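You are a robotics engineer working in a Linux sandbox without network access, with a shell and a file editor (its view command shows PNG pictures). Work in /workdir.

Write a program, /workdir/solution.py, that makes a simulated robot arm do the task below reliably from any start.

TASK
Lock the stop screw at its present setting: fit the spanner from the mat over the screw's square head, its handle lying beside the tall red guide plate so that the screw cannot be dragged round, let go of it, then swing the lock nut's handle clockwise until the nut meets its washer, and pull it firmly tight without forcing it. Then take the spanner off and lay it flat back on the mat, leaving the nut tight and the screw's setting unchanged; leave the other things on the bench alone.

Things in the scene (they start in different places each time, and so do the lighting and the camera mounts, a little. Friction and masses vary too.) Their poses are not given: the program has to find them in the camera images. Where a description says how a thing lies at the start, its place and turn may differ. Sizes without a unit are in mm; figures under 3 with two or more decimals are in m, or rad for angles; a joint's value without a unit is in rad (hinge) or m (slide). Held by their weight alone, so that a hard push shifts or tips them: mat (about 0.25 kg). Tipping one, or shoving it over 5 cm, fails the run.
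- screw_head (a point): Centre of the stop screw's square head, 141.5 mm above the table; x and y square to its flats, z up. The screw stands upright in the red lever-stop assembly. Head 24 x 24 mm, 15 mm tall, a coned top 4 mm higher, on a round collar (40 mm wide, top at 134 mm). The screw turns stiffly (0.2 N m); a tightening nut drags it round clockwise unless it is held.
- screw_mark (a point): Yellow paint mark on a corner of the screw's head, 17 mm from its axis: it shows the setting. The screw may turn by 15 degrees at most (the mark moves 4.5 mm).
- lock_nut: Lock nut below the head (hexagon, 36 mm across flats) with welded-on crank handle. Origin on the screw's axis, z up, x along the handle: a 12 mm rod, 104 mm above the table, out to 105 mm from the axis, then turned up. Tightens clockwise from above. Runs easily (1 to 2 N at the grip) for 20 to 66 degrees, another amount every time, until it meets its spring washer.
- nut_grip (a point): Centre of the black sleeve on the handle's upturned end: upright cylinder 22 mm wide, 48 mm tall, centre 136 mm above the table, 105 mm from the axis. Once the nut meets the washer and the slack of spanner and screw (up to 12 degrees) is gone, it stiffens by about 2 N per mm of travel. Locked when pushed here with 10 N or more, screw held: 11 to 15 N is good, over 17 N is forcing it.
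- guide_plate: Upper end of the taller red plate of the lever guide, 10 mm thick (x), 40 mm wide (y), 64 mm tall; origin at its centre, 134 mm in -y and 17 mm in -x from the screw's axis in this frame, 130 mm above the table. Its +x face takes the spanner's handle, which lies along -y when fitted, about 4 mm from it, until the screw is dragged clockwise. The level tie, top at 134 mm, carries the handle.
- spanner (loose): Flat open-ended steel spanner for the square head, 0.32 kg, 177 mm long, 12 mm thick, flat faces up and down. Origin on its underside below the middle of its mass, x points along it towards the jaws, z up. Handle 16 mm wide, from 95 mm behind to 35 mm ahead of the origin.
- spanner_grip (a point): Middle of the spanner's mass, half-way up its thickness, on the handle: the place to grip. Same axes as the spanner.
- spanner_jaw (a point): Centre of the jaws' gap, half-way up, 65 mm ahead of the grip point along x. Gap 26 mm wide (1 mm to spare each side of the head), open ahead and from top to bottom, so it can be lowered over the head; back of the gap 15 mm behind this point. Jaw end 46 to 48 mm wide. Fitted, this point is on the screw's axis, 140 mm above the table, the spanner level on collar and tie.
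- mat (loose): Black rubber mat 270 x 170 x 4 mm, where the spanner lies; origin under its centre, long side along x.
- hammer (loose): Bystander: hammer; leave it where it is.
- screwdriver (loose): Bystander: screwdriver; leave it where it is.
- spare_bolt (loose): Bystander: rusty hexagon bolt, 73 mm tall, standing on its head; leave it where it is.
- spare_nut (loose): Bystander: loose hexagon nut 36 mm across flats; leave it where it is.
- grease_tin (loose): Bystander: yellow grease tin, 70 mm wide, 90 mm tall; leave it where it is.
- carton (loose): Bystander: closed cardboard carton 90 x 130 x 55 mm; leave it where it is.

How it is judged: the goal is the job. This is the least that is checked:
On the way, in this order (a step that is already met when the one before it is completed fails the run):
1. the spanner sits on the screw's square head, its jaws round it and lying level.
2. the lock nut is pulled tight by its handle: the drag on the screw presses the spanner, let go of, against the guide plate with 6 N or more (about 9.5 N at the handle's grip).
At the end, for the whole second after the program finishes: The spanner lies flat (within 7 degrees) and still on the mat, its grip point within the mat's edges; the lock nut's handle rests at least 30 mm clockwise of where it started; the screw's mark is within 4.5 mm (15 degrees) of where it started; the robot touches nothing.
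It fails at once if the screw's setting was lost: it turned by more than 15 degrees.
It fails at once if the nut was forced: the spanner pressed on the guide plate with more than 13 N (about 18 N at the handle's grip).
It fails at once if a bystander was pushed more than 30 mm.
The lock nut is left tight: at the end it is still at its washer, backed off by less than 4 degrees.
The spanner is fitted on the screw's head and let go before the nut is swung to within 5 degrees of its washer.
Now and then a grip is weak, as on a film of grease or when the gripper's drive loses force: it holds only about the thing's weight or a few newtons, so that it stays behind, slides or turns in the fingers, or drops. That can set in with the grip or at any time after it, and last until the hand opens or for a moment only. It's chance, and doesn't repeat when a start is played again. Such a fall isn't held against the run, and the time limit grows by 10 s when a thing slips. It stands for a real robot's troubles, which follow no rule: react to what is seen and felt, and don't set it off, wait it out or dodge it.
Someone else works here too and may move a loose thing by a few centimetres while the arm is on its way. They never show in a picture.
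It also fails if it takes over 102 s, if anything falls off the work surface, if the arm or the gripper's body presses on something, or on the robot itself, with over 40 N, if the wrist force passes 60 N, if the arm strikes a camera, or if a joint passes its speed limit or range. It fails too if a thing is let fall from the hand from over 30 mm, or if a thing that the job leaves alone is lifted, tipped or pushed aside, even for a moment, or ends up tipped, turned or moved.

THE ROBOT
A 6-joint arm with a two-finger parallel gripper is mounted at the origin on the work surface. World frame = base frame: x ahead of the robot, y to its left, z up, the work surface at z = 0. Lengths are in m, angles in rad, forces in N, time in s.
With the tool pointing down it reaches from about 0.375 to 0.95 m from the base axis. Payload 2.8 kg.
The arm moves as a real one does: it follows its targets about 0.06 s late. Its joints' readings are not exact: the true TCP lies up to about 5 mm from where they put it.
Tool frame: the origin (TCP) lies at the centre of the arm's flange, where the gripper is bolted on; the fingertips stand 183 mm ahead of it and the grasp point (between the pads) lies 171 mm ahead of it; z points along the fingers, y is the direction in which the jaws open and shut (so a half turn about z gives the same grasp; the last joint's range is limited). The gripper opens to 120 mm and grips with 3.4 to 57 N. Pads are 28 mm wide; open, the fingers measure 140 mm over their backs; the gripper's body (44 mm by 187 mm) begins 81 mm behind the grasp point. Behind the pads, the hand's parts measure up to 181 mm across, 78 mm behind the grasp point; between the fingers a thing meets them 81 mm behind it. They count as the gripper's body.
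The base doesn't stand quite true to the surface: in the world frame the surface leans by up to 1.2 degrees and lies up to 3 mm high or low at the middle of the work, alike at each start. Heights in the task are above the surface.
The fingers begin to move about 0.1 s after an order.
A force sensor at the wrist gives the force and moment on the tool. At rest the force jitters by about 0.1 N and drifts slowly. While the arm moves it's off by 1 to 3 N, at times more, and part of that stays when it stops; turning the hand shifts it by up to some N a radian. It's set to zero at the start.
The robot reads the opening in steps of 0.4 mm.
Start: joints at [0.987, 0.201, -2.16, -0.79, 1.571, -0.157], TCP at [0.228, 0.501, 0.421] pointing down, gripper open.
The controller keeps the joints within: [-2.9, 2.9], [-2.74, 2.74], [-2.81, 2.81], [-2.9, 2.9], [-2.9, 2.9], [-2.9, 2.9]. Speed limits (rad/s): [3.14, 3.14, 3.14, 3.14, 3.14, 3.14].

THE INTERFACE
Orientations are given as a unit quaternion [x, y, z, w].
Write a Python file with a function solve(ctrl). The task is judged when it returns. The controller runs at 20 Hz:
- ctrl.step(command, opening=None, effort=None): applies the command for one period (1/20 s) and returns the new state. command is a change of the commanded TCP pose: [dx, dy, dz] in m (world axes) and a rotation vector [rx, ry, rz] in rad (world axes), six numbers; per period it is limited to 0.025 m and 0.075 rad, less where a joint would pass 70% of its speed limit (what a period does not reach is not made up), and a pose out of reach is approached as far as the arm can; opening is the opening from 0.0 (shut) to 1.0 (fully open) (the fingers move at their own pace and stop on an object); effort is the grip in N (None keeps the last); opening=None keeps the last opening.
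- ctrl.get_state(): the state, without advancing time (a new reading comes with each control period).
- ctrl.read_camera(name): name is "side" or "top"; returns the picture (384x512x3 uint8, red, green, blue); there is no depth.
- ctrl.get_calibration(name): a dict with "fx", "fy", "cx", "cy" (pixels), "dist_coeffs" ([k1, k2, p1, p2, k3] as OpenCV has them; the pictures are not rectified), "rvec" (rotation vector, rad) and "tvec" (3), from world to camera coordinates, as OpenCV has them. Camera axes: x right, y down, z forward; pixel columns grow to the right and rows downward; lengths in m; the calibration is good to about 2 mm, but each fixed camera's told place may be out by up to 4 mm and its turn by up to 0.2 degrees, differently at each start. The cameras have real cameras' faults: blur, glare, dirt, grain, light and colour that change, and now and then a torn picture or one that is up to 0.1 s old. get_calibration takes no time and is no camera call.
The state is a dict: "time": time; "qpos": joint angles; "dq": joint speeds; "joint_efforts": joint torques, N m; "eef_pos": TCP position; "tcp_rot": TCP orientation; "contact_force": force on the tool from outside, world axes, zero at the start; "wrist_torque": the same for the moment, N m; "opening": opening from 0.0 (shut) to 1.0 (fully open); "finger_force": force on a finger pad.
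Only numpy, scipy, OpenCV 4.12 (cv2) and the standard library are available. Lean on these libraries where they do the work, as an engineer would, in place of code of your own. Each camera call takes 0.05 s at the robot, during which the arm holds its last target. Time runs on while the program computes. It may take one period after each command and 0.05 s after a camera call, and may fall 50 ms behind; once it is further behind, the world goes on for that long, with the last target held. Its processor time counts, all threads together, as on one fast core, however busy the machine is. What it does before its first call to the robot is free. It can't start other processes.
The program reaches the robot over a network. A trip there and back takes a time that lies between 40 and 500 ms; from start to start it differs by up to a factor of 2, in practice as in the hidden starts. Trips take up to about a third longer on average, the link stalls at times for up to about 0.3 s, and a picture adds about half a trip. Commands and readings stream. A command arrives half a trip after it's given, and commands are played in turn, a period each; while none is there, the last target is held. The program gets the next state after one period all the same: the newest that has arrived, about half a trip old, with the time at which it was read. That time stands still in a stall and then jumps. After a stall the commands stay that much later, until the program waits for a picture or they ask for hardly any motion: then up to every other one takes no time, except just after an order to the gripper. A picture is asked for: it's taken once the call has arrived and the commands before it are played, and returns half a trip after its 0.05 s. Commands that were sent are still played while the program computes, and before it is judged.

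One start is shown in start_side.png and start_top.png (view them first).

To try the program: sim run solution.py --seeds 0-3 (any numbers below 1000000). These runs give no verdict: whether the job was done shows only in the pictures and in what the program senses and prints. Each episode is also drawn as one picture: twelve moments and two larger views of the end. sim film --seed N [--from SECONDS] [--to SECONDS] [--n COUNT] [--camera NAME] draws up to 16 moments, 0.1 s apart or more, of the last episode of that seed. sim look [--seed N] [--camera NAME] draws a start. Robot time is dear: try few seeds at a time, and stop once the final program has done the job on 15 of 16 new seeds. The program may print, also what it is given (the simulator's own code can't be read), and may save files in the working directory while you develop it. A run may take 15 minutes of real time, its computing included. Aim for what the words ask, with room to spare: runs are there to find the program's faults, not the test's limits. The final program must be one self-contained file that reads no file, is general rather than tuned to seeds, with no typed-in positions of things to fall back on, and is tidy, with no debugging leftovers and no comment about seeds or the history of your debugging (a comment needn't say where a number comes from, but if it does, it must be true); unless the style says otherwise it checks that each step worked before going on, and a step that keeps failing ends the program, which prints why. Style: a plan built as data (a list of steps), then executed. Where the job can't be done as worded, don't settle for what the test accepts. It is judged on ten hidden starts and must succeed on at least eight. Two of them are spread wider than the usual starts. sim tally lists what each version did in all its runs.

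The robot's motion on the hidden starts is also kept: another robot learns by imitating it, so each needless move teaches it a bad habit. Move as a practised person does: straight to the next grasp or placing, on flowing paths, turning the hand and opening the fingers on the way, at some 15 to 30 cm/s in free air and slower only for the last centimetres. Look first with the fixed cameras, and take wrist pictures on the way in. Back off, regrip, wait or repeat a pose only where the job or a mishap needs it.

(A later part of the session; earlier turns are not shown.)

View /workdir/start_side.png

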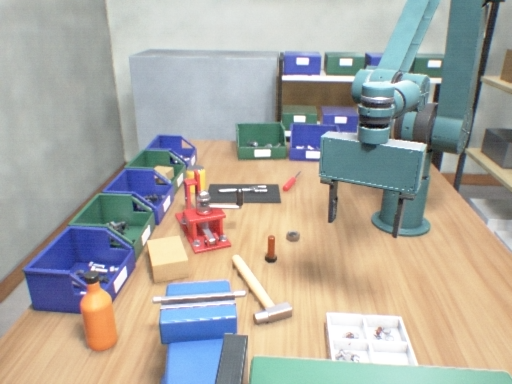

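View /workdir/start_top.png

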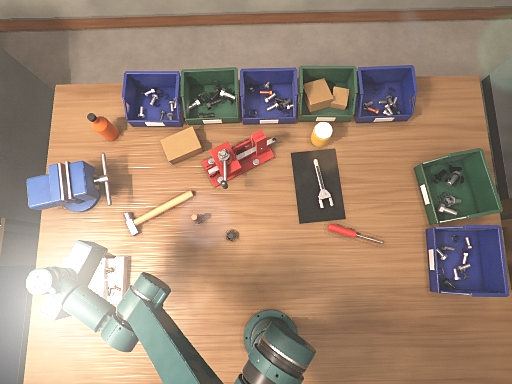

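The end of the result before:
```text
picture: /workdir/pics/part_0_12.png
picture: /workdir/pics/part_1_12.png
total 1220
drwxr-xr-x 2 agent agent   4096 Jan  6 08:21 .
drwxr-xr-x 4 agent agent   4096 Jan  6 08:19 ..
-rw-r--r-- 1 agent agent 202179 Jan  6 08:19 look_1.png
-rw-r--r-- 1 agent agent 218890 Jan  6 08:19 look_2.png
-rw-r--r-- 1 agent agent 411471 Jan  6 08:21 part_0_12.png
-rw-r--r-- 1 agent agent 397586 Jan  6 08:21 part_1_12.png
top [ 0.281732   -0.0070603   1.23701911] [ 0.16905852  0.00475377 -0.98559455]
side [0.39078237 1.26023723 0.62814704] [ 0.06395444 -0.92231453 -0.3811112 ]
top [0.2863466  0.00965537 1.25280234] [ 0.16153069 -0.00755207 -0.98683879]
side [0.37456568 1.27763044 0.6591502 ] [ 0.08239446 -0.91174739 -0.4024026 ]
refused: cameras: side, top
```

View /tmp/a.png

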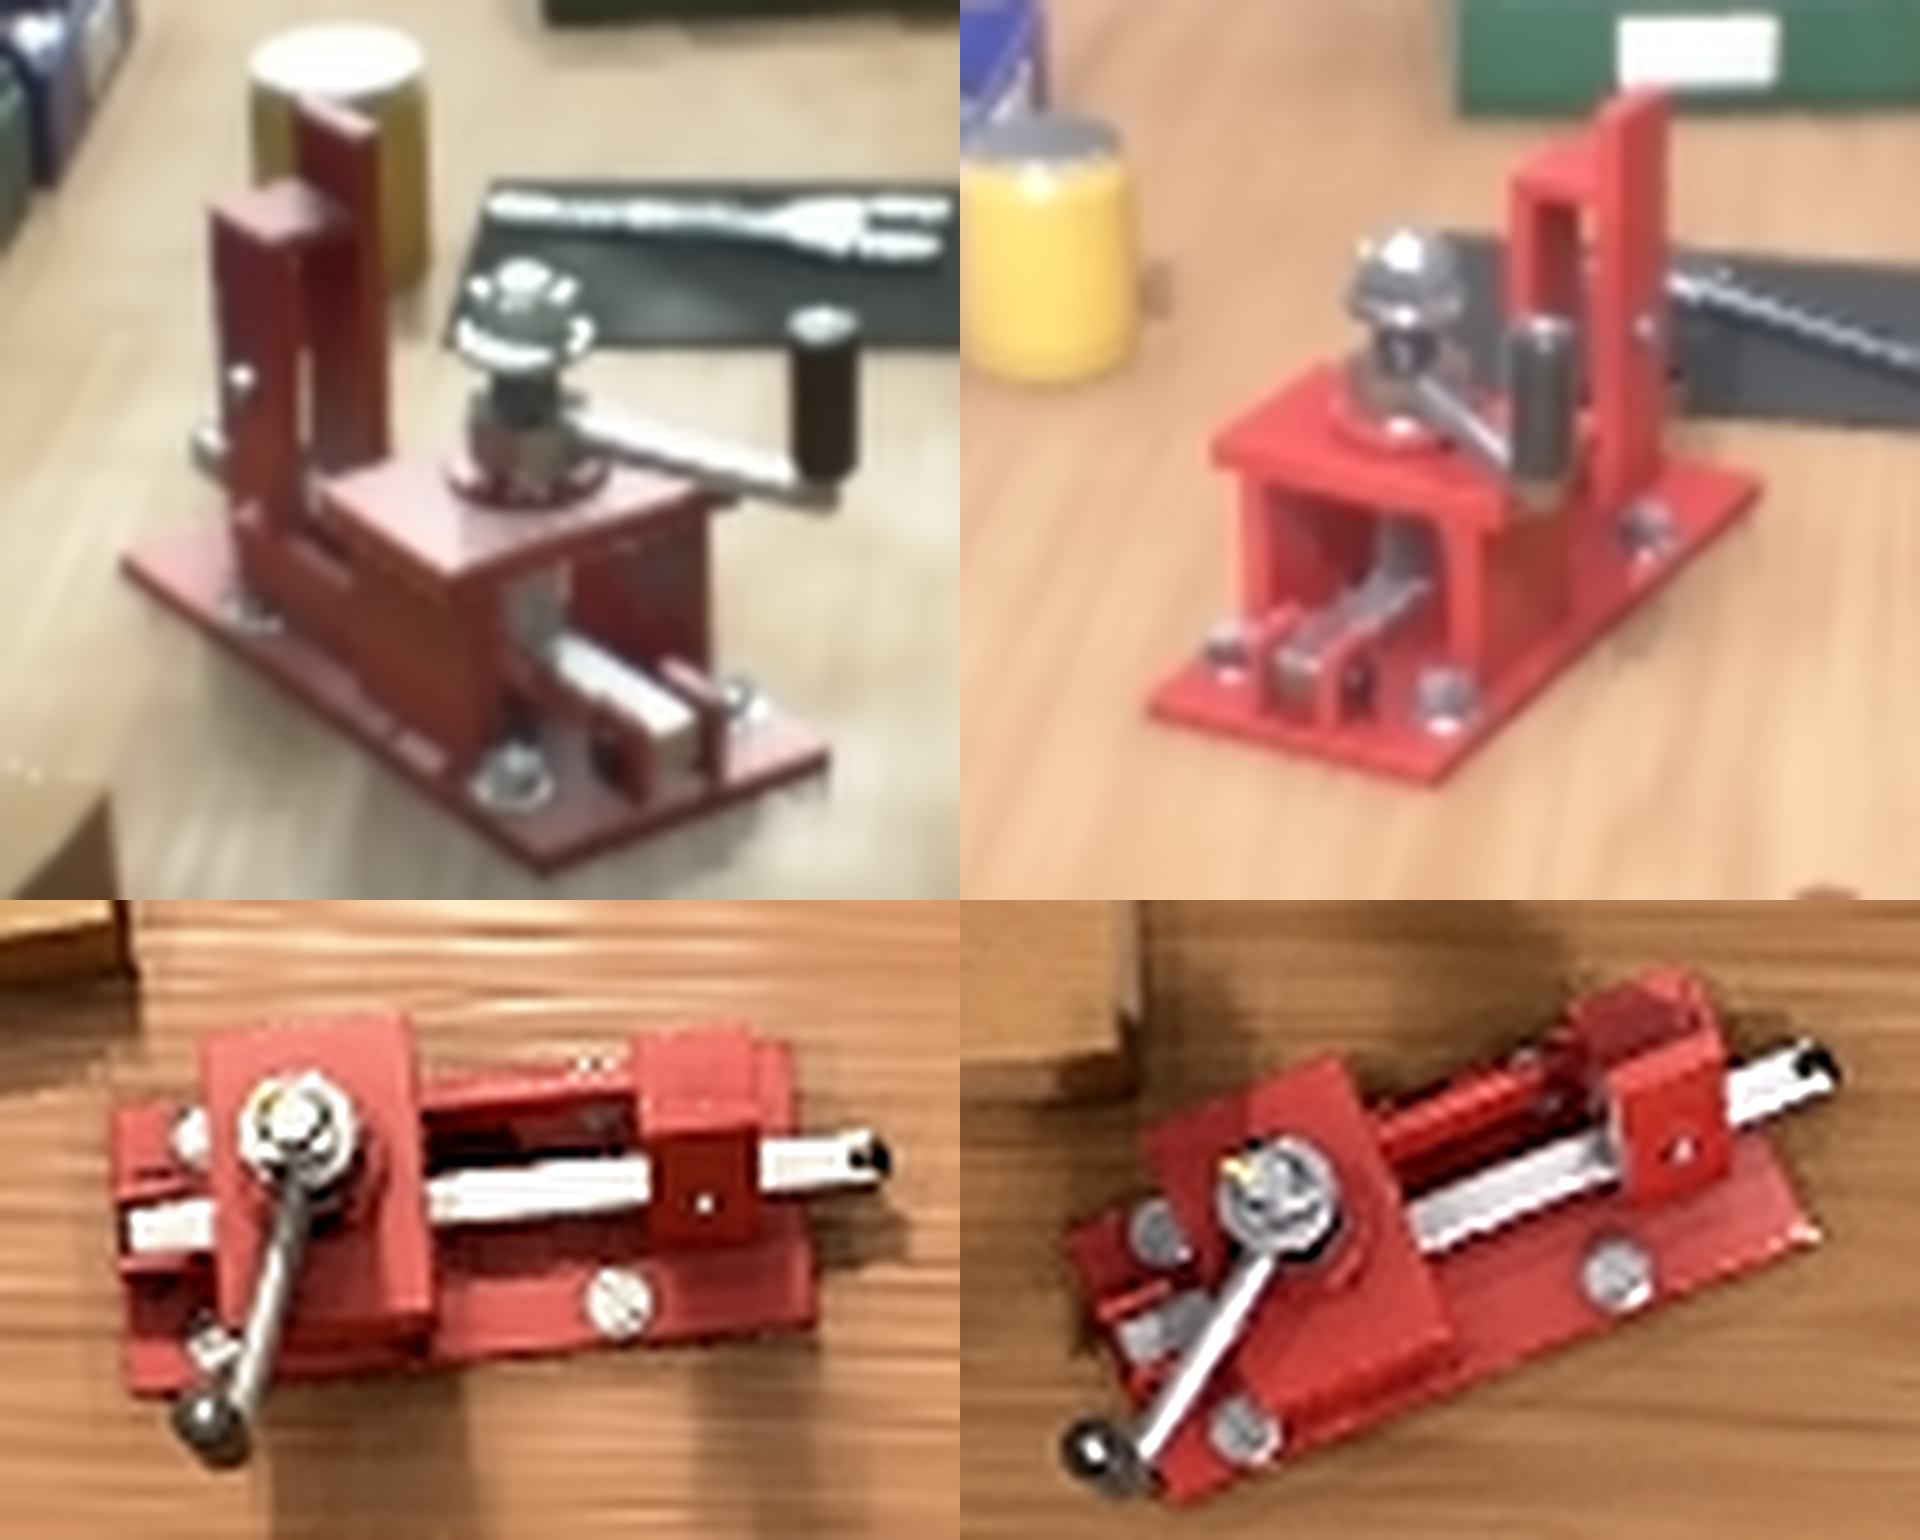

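```bash
cd /workdir; cat > dev.py <<'E'
import pickle,cv2,numpy as np
def load(s): return pickle.load(open(f'/workdir/data/s{s}.pkl','rb'))
def back(c,uv,z):
    K=np.array([[c['fx'],0,c['cx']],[0,c['fy'],c['cy']],[0,0,1]]);R=cv2.Rodrigues(c['rvec'])[0];C=-R.T@c['tvec']
    n=cv2.undistortPoints(np.array(uv,float).reshape(-1,1,2),K,c['dist_coeffs']).reshape(-1,2)
    d=np.c_[n,np.ones(len(n))]@R
    return C+d*((z-C[2])/d[:,2])[:,None]
E
python3 - <<'E'
from dev import *
np.set_printoptions(precision=1,suppress=True)
c=load(7)['cal']['top']
f=lambda p,z:back(c,(np.array(p)-[0,900]+.5)/10-.5+[190,133],z)
o=f([(298,1135)],.134)[0];b=f([(110,1105),(130,1398),(818,1328),(790,1040)],.008)
y=b[1]-b[2];y/=np.linalg.norm(y);R=np.array([[y[1],-y[0],0],y,[0,0,1]]);print(o*1e3,np.degrees(np.arctan2(-y[0],y[1])))
g=lambda n,p,z:print(n,((f(p,z)-o)@R.T)[:,:2].ravel()*1e3)
g('base',[(110,1105),(130,1398),(818,1328),(790,1040)],.008)
for z in(.07,.08,.09):g('bridge',[(203,1035),(407,1013),(430,1308),(222,1330)],z)
g('tie',[(632,1035),(748,1025)],.134);g('tall',[(640,1122),(760,1115)],.162)
g('bolts',[(618,1302),(215,1345),(195,1135)],.018);g('lever',[(130,1215),(130,1250),(890,1135),(890,1185)],.04)
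g('rib',[(425,1090),(630,1075),(425,1108)],.05)
g('grip',[(210,1420)],.16)
E
```

```text
[584.5 158.5 134. ] 7.314330417896825
base [  57.6   83.1  -54.9   83.2  -54.9 -170.6   55.8 -171.8]
bridge [ 60.   38.   60.4 -35.1 -48.  -34.2 -48.2  39. ]
bridge [ 56.6  36.6  57.  -35.8 -50.4 -34.9 -50.7  37.7]
bridge [ 53.2  35.2  53.6 -36.6 -52.9 -35.7 -53.2  36.3]
tie [  22.9 -114.3   22.2 -153.3]
tall [ -16.  -114.3  -17.7 -153.3]
bolts [-40.  -98.8 -40.7  49.1  39.5  50.7]
lever [   5.3   73.3   -7.8   74.2    6.2 -202.7  -12.4 -200.6]
rib [  37.6  -37.7   35.4 -111.6   30.9  -37.1]
grip [-99.7  32.7]
```

```bash
cd /workdir; cat > fitmodel.py <<'E'
from dev import *
import graphlib,sys
from scipy.optimize import least_squares
from scipy.spatial.transform import Rotation as Rot
np.set_printoptions(precision=2,suppress=True,linewidth=150)
D0=dict(bx=56,by0=-171,by1=83,bz=9,tx=53,ty=36,tz0=76,tz1=86,w0=36,w1=47,wy=33,gx=22,rx0=14,rx1=22,rz=55,lx=7.5,ly0=-200,ly1=74,lz0=28,lz1=42,ux0=9,ux1=16,uy0=55,uy1=80,uz=46,ox=40,oy0=-99,oy1=50,orad=11,oz=19,tiez=126,boss=25,bossz=92)
def parts(D):
    g=type('g',(),D)
    P=[('b',1,-g.bx,g.bx,g.by0,g.by1,0,g.bz),('b',1,-g.tx,g.tx,-g.ty,g.ty,g.tz0,g.tz1),
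       ('b',1,g.w0,g.w1,-g.wy,g.wy,g.bz,g.tz0),('b',1,-g.w1,-g.w0,-g.wy,g.wy,g.bz,g.tz0),
       ('b',1,-22,-12,-154,-114,g.bz,162),('b',1,g.gx-10,g.gx,-154,-114,g.bz,g.tiez),('b',1,-12,g.gx,-154,-114,g.tiez,134),
       ('b',1,g.rx0,g.rx1,-114,-g.ty,g.bz,g.rz),('b',0,-g.lx,g.lx,g.ly0,g.ly1,g.lz0,g.lz1),
       ('b',1,g.ux0,g.ux1,g.uy0,g.uy1,g.bz,g.uz),('b',1,-g.ux1,-g.ux0,g.uy0,g.uy1,g.bz,g.uz),
       ('c',1,-g.boss,g.boss,-g.boss,g.boss,g.tz1,g.bossz),('c',0,-19,19,-19,19,g.bossz,112),('c',0,-12,12,-12,12,112,128),('c',0,-20,20,-20,20,128,134),('b',0,-12,12,-12,12,134,151)]
    for x in(-g.ox,g.ox):
        for y in(g.oy0,g.oy1):P.append(('c',0,x-g.orad,x+g.orad,y-g.orad,y+g.orad,g.bz,g.oz))
    return P
class Cam:
    def __init__(s,c):
        s.K=np.array([[c['fx'],0,c['cx']],[0,c['fy'],c['cy']],[0,0,1]]);s.c=c;s.R=cv2.Rodrigues(c['rvec'])[0];s.C=-s.R.T@c['tvec']
    def proj(s,p): return cv2.projectPoints(np.asarray(p,float).reshape(-1,3),s.c['rvec'],s.c['tvec'],s.K,s.c['dist_coeffs'])[0].reshape(-1,2)
def verts(p):
    k,_,x0,x1,y0,y1,z0,z1=p
    if k=='b': xy=np.array([[x0,y0],[x1,y0],[x1,y1],[x0,y1]])
    else: a=np.arange(12)*np.pi/6;xy=np.c_[(x0+x1)/2+(x1-x0)/2*np.cos(a),(y0+y1)/2+(y1-y0)/2*np.sin(a)]
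    return np.r_[np.c_[xy,np.full(len(xy),z0)],np.c_[xy,np.full(len(xy),z1)]]*1e-3
def order(P,C):
    B=np.array([p[2:] for p in P],float).reshape(-1,3,2);n=len(P)
    below=B[:,None,:,1]<=B[None,:,:,0]+1.5   # i below j on axis
    cam=C*1e3>B[:,None,:,1]
    jf=(below&cam).any(2)|(below&~cam).any(2).T
    e=jf&~jf.T
    try: return list(graphlib.TopologicalSorter({j:list(np.nonzero(e[:,j])[0]) for j in range(n)}).static_order())
    except graphlib.CycleError: return list(np.argsort(B[:,2,1]))
SS=6
def render(cam,P,od,R,t,roi,crank):
    x0,y0,x1,y1=roi;im=np.zeros(((y1-y0)*SS,(x1-x0)*SS),'u1')
    V=[verts(P[i]) for i in od];lab=[P[i][1] for i in od]
    c,s=np.cos(crank),np.sin(crank);Rz=np.array([[c,-s,0],[s,c,0],[0,0,1]])
    V+=[verts(('b',0,18,105,-5,5,99,109))@Rz.T,verts(('c',0,94,116,-11,11,112,160))@Rz.T];lab+=[0,0]
    uv=cam.proj(np.vstack(V)@R.T+t);uv=np.round(((uv-[x0,y0]+.5)*SS-.5)*16).astype('i4');k=0
    for v,l in zip(V,lab):
        cv2.fillConvexPoly(im,cv2.convexHull(uv[k:k+len(v)]),255*l,cv2.LINE_8,4);k+=len(v)
    return cv2.GaussianBlur(cv2.resize(im.astype('f4')/255,(x1-x0,y1-y0),interpolation=cv2.INTER_AREA),(0,0),1.0)
def redness(im):
    f=cv2.GaussianBlur(im.astype('f4'),(0,0),.6);r,g,b=f.transpose(2,0,1)
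    return np.minimum(r-2*g+b,2*(r-b))/(r+10)
if __name__=='__main__':
    ims=[]
    for n,(x0,y0,x1,y1) in dict(top=(130,90,400,270),side=(120,140,360,300)).items():
      ims=[]
      for s in range(16):
        r=redness(np.mean(load(s)[n],0))[y0:y1,x0:x1]
        ims.append(cv2.resize(np.clip(r*200+60,0,255).astype('u1'),(480,320)))
      cv2.imwrite(f'/tmp/{n}.png',np.vstack([np.hstack(ims[i:i+4]) for i in range(0,16,4)]))
E
python3 fitmodel.py
```

View /tmp/top.png

View /tmp/side.png

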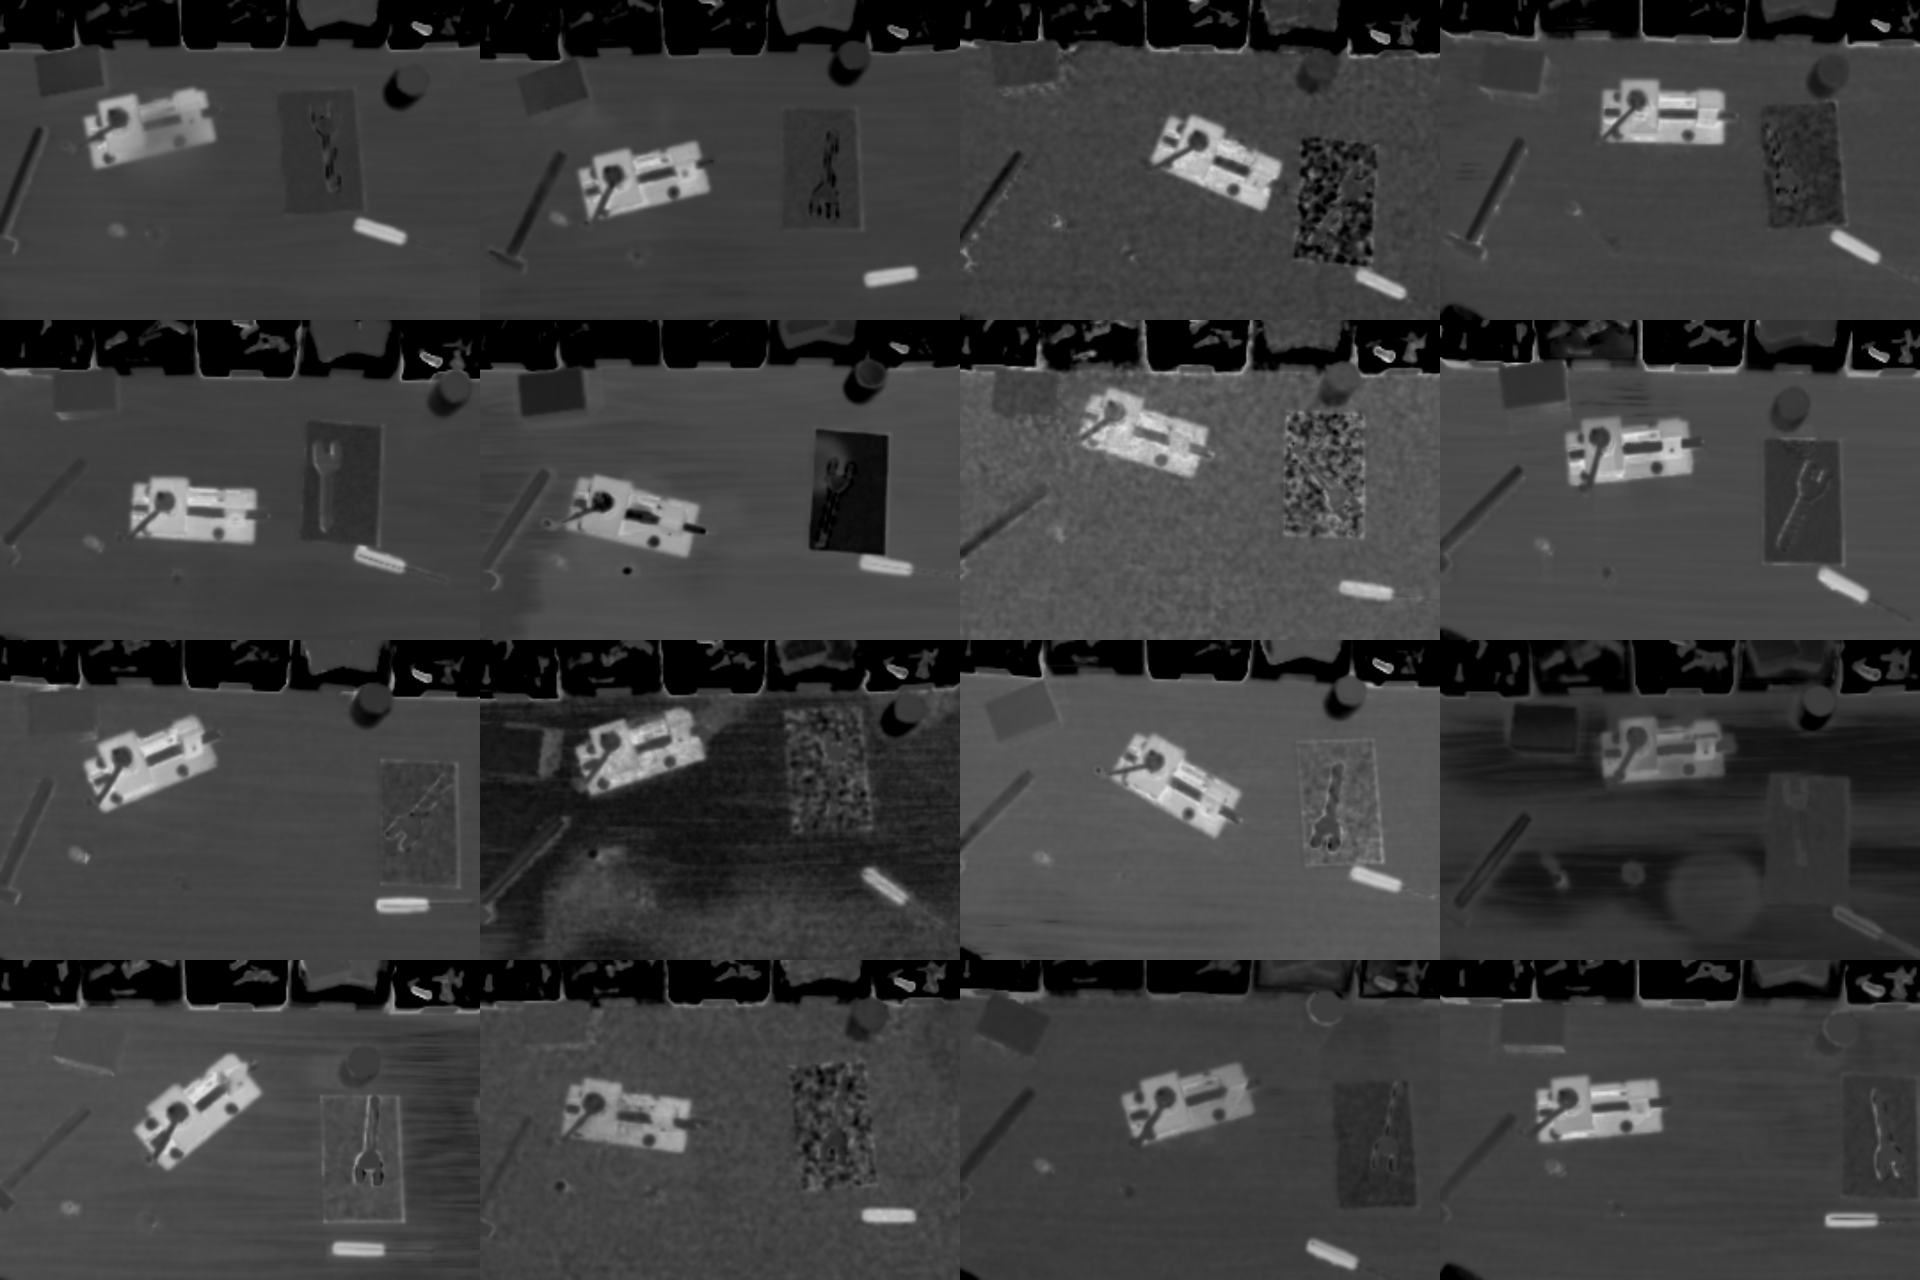

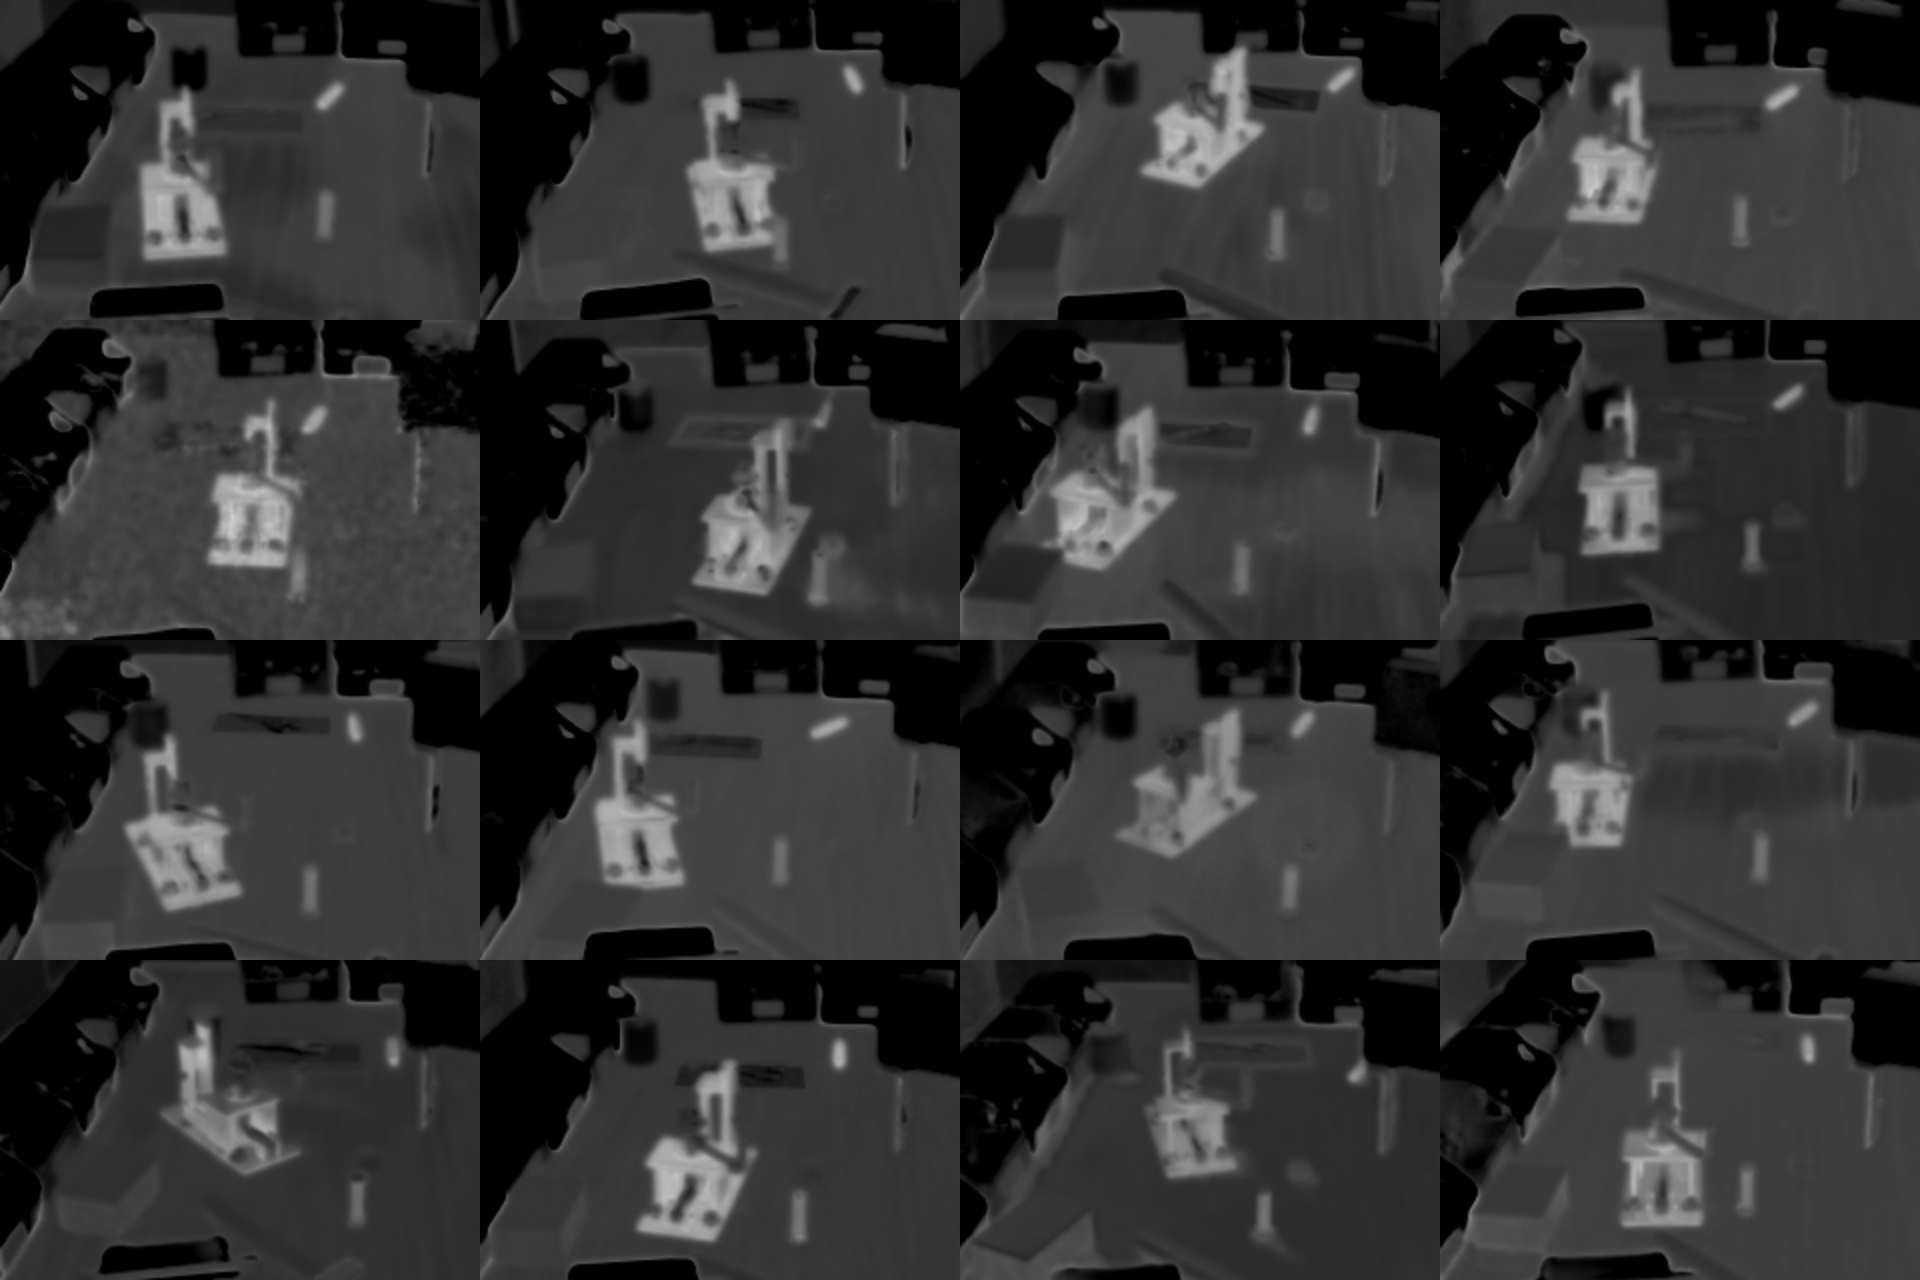

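```bash
cd /workdir; cat > bundle.py <<'E'
from fitmodel import *
import time
from multiprocessing import Pool
def frame(x,y,yaw,T):
    Rt=Rot.from_rotvec([T[0],T[1],0]).as_matrix()
    return Rt@Rot.from_euler('z',yaw).as_matrix(),np.array([x,y,T[2]+T[0]*y-T[1]*(x-.6)])
class View:
    def __init__(s,d,n): s.cam=Cam(d['cal'][n]);s.red=redness(np.mean(d[n],0));s.rgb=np.mean(d[n],0)
    def setup(s,p,D,T):
        R,t=frame(*p[:3],T);P=parts(D);s.od=order(P,R.T@(s.cam.C-t))
        uv=s.cam.proj(np.vstack([verts(q) for q in P])@R.T+t);s.roi=(*(uv.min(0)-6).astype(int),*(uv.max(0)+7).astype(int))
        x0,y0,x1,y1=s.roi;s.obs=s.red[y0:y1,x0:x1]
        m=render(s.cam,P,s.od,R,t,s.roi,p[3]);s.w=cv2.dilate((m>.3).astype('u1'),np.ones((9,9)))>0
        bg=np.median(s.obs[s.w&(m<.05)]);fg=np.percentile(s.obs[m>.9],35);s.o=np.clip((s.obs-bg)/(fg-bg),0,1)
    def res(s,p,D,T):
        R,t=frame(*p[:3],T);s.m=render(s.cam,parts(D),s.od,R,t,s.roi,p[3]);return (s.m-s.o)[s.w]
def gn(f,p,h,n=6):
    p=np.array(p,float)
    for i in range(n):
        r=f(p);J=np.array([(f(p+h[k]*np.eye(len(p))[k])-f(p-h[k]*np.eye(len(p))[k]))/2 for k in range(len(p))]).T
        w=1/(1+(r/.3)**2);p-=np.linalg.solve(J.T@(J*w[:,None])+1e-4*np.eye(len(p)),J.T@(w*r))*h
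    return p
def init(s):
    d=load(s);v=View(d,'top');r=cv2.GaussianBlur(v.red,(0,0),1.2);r=r-np.median(r[100:260,130:400])
    m=(r>.5*np.percentile(r[100:260,130:400],98.5)).astype('u1');m[:105]=0
    n,l,st,_=cv2.connectedComponentsWithStats(cv2.morphologyEx(m,cv2.MORPH_CLOSE,np.ones((3,3))));k=1+np.argmax(st[1:,4]*(st[1:,2]<120)*(st[1:,0]>120)*(st[1:,0]<330))
    w=back(d['cal']['top'],np.argwhere(l==k)[:,::-1],.05)[:,:2];c=w.mean(0);e=np.linalg.svd(w-c,full_matrices=0)[2][0];e*=np.sign(e[1])
    p=[*(c+.044*e),np.arctan2(-e[0],e[1]),2.3];T=[0,0,0]
    for it in range(2):
        v.setup(p,D0,T);p[3]=min(np.arange(1.4,3.4,.05),key=lambda a:(v.res([*p[:3],a],D0,T)**2).sum())
        p=gn(lambda q:v.res(q,D0,T),p,np.array([.001,.001,.008,.02]))
    return p
if __name__=='__main__':
    S=range(16);PP=[np.r_[init(s),0,0] for s in S]  # x y yaw crank, side-camera shift (right, down)
    V=[[View(load(s),n) for n in('top','side')] for s in S];keys=list(D0);G=np.array([D0[k] for k in keys]+[0,0,0],float);G0=G.copy()
    hG=np.array([1.]*len(keys)+[.005,.005,.001]);hp=np.array([.001,.001,.008,.02,.001,.001])
    def f(i,p,G):
        D=dict(zip(keys,G));T=G[-3:];c=V[i][1].cam;t0=c.c['tvec'];c.c['tvec']=t0+[p[4],p[5],0]
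        r=np.r_[V[i][0].res(p,D,T),V[i][1].res(p,D,T),p[4:]/.004*.25];c.c['tvec']=t0;return r
    def job(i):
        p=PP[i];D=dict(zip(keys,G))
        for v in V[i]:v.setup(p,D,G[-3:])
        r=f(i,p,G);E=np.eye(6)*hp;EG=np.eye(len(G))*hG
        J=np.array([(f(i,p+e,G)-f(i,p-e,G))/2 for e in E]+[(f(i,p,G+e)-f(i,p,G-e))/2 for e in EG]).T
        w=1/(1+(r/.3)**2);return J.T@(J*w[:,None]),J.T@(w*r),np.mean(r*r)
    for it in range(14):
        with Pool(4) as P:o=P.map(job,S)
        n=6*len(S);H=np.zeros((n+len(G),)*2);b=np.zeros(n+len(G))
        for i,(h,g,_) in enumerate(o):
            ix=np.r_[6*i:6*i+6,n:n+len(G)];H[np.ix_(ix,ix)]+=h;b[ix]+=g
        H[n:,n:]+=np.eye(len(G))*(.02 if it>2 else 1e4);b[n:]+=.005*(G-G0)/hG
        d=-np.linalg.solve(H,b)
        for i in S:PP[i]+=d[6*i:6*i+6]*hp
        G+=d[n:]*hG;print(it,np.mean([x[2] for x in o]))
    print({k:round(float(g),1) for k,g in zip(keys,G)},np.degrees(G[-3:-1]),G[-1]*1e3)
    ims=[]
    for i in S:
        p=PP[i];print(i,p[:2]*1e3,np.degrees(p[2:4]),p[4:]*1e3)
        for v in V[i]:v.setup(p,dict(zip(keys,G)),G[-3:])
        f(i,p,G);ims.append(np.hstack([cv2.resize((np.dstack([v.m,v.m,v.o])*255).astype('u1'),(240,240)) for v in V[i]]))
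    cv2.imwrite('/tmp/a.png',np.vstack([np.hstack(ims[i:i+4]) for i in range(0,16,4)]));pickle.dump((keys,G,PP),open('data/bundle.pkl','wb'))
E
OMP_NUM_THREADS=1 OPENBLAS_NUM_THREADS=1 timeout 1500 python3 -c "import cv2;cv2.setNumThreads(0);exec(open('bundle.py').read())"
```

View /tmp/a.png

```text
0 0.03970988850343338
1 0.0329122364645254
2 0.029514063003118554
3 0.028008235511465012
4 0.022225962737972067
5 0.020418919041466282
6 0.019581180648262288
7 0.018983952197434355
8 0.0186516570359986
9 0.018521978029484673
10 0.01835498787208783
11 0.018233584370837295
12 0.0182082166189001
13 0.018143770554195117
{'bx': 54.6, 'by0': -173.5, 'by1': 80.6, 'bz': 11.4, 'tx': 53.9, 'ty': 36.5, 'tz0': 69.7, 'tz1': 85.0, 'w0': 20.0, 'w1': 43.8, 'wy': 34.5, 'gx': 21.4, 'rx0': 16.8, 'rx1': 39.4, 'rz': 45.6, 'lx': 8.4, 'ly0': -196.5, 'ly1': 75.4, 'lz0': 25.9, 'lz1': 31.6, 'ux0': 11.8, 'ux1': 16.6, 'uy0': 47.0, 'uy1': 78.1, 'uz': 44.9, 'ox': 41.0, 'oy0': -100.3, 'oy1': 45.4, 'orad': 12.4, 'oz': 13.0, 'tiez': 125.3, 'boss': 21.0, 'bossz': 105.6} [0.95 0.52] 2.6990057983966804
0 [593.   210.17] [ 13.31 113.63] [4.73 9.01]
1 [486.16 194.46] [ 12.98 142.54] [-2.15  3.75]
2 [552.64 -11.75] [-21.76 142.85] [-3.25  8.1 ]
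3 [607.95  93.18] [  0.07 138.5 ] [-0.54  3.62]
4 [471.74 141.72] [ -2.09 136.68] [-5.31  9.8 ]
5 [463.33 204.34] [-13.28 127.98] [-3.22  7.33]
6 [646.63 144.44] [-16.45 142.76] [-2.15  3.97]
7 [583.6  160.15] [  7.47 161.19] [-4.97  6.43]
8 [586.93 202.08] [ 24.45 127.57] [1.87 2.57]
9 [638.61 194.87] [ 17.52 127.7 ] [ 0.11 12.4 ]
10 [564.96  68.43] [-28.32 132.04] [0.08 8.73]
11 [634.38  86.08] [  3.95 149.12] [-8.61  2.26]
12 [523.18 102.67] [ 40.36 113.2 ] [-4.64  5.57]
13 [541.38 230.45] [ -7.91 146.18] [2.19 6.04]
14 [531.84  53.26] [ 17.24 133.37] [-2.5   2.91]
15 [535.38 221.73] [  6.12 127.49] [1.22 7.42]
```

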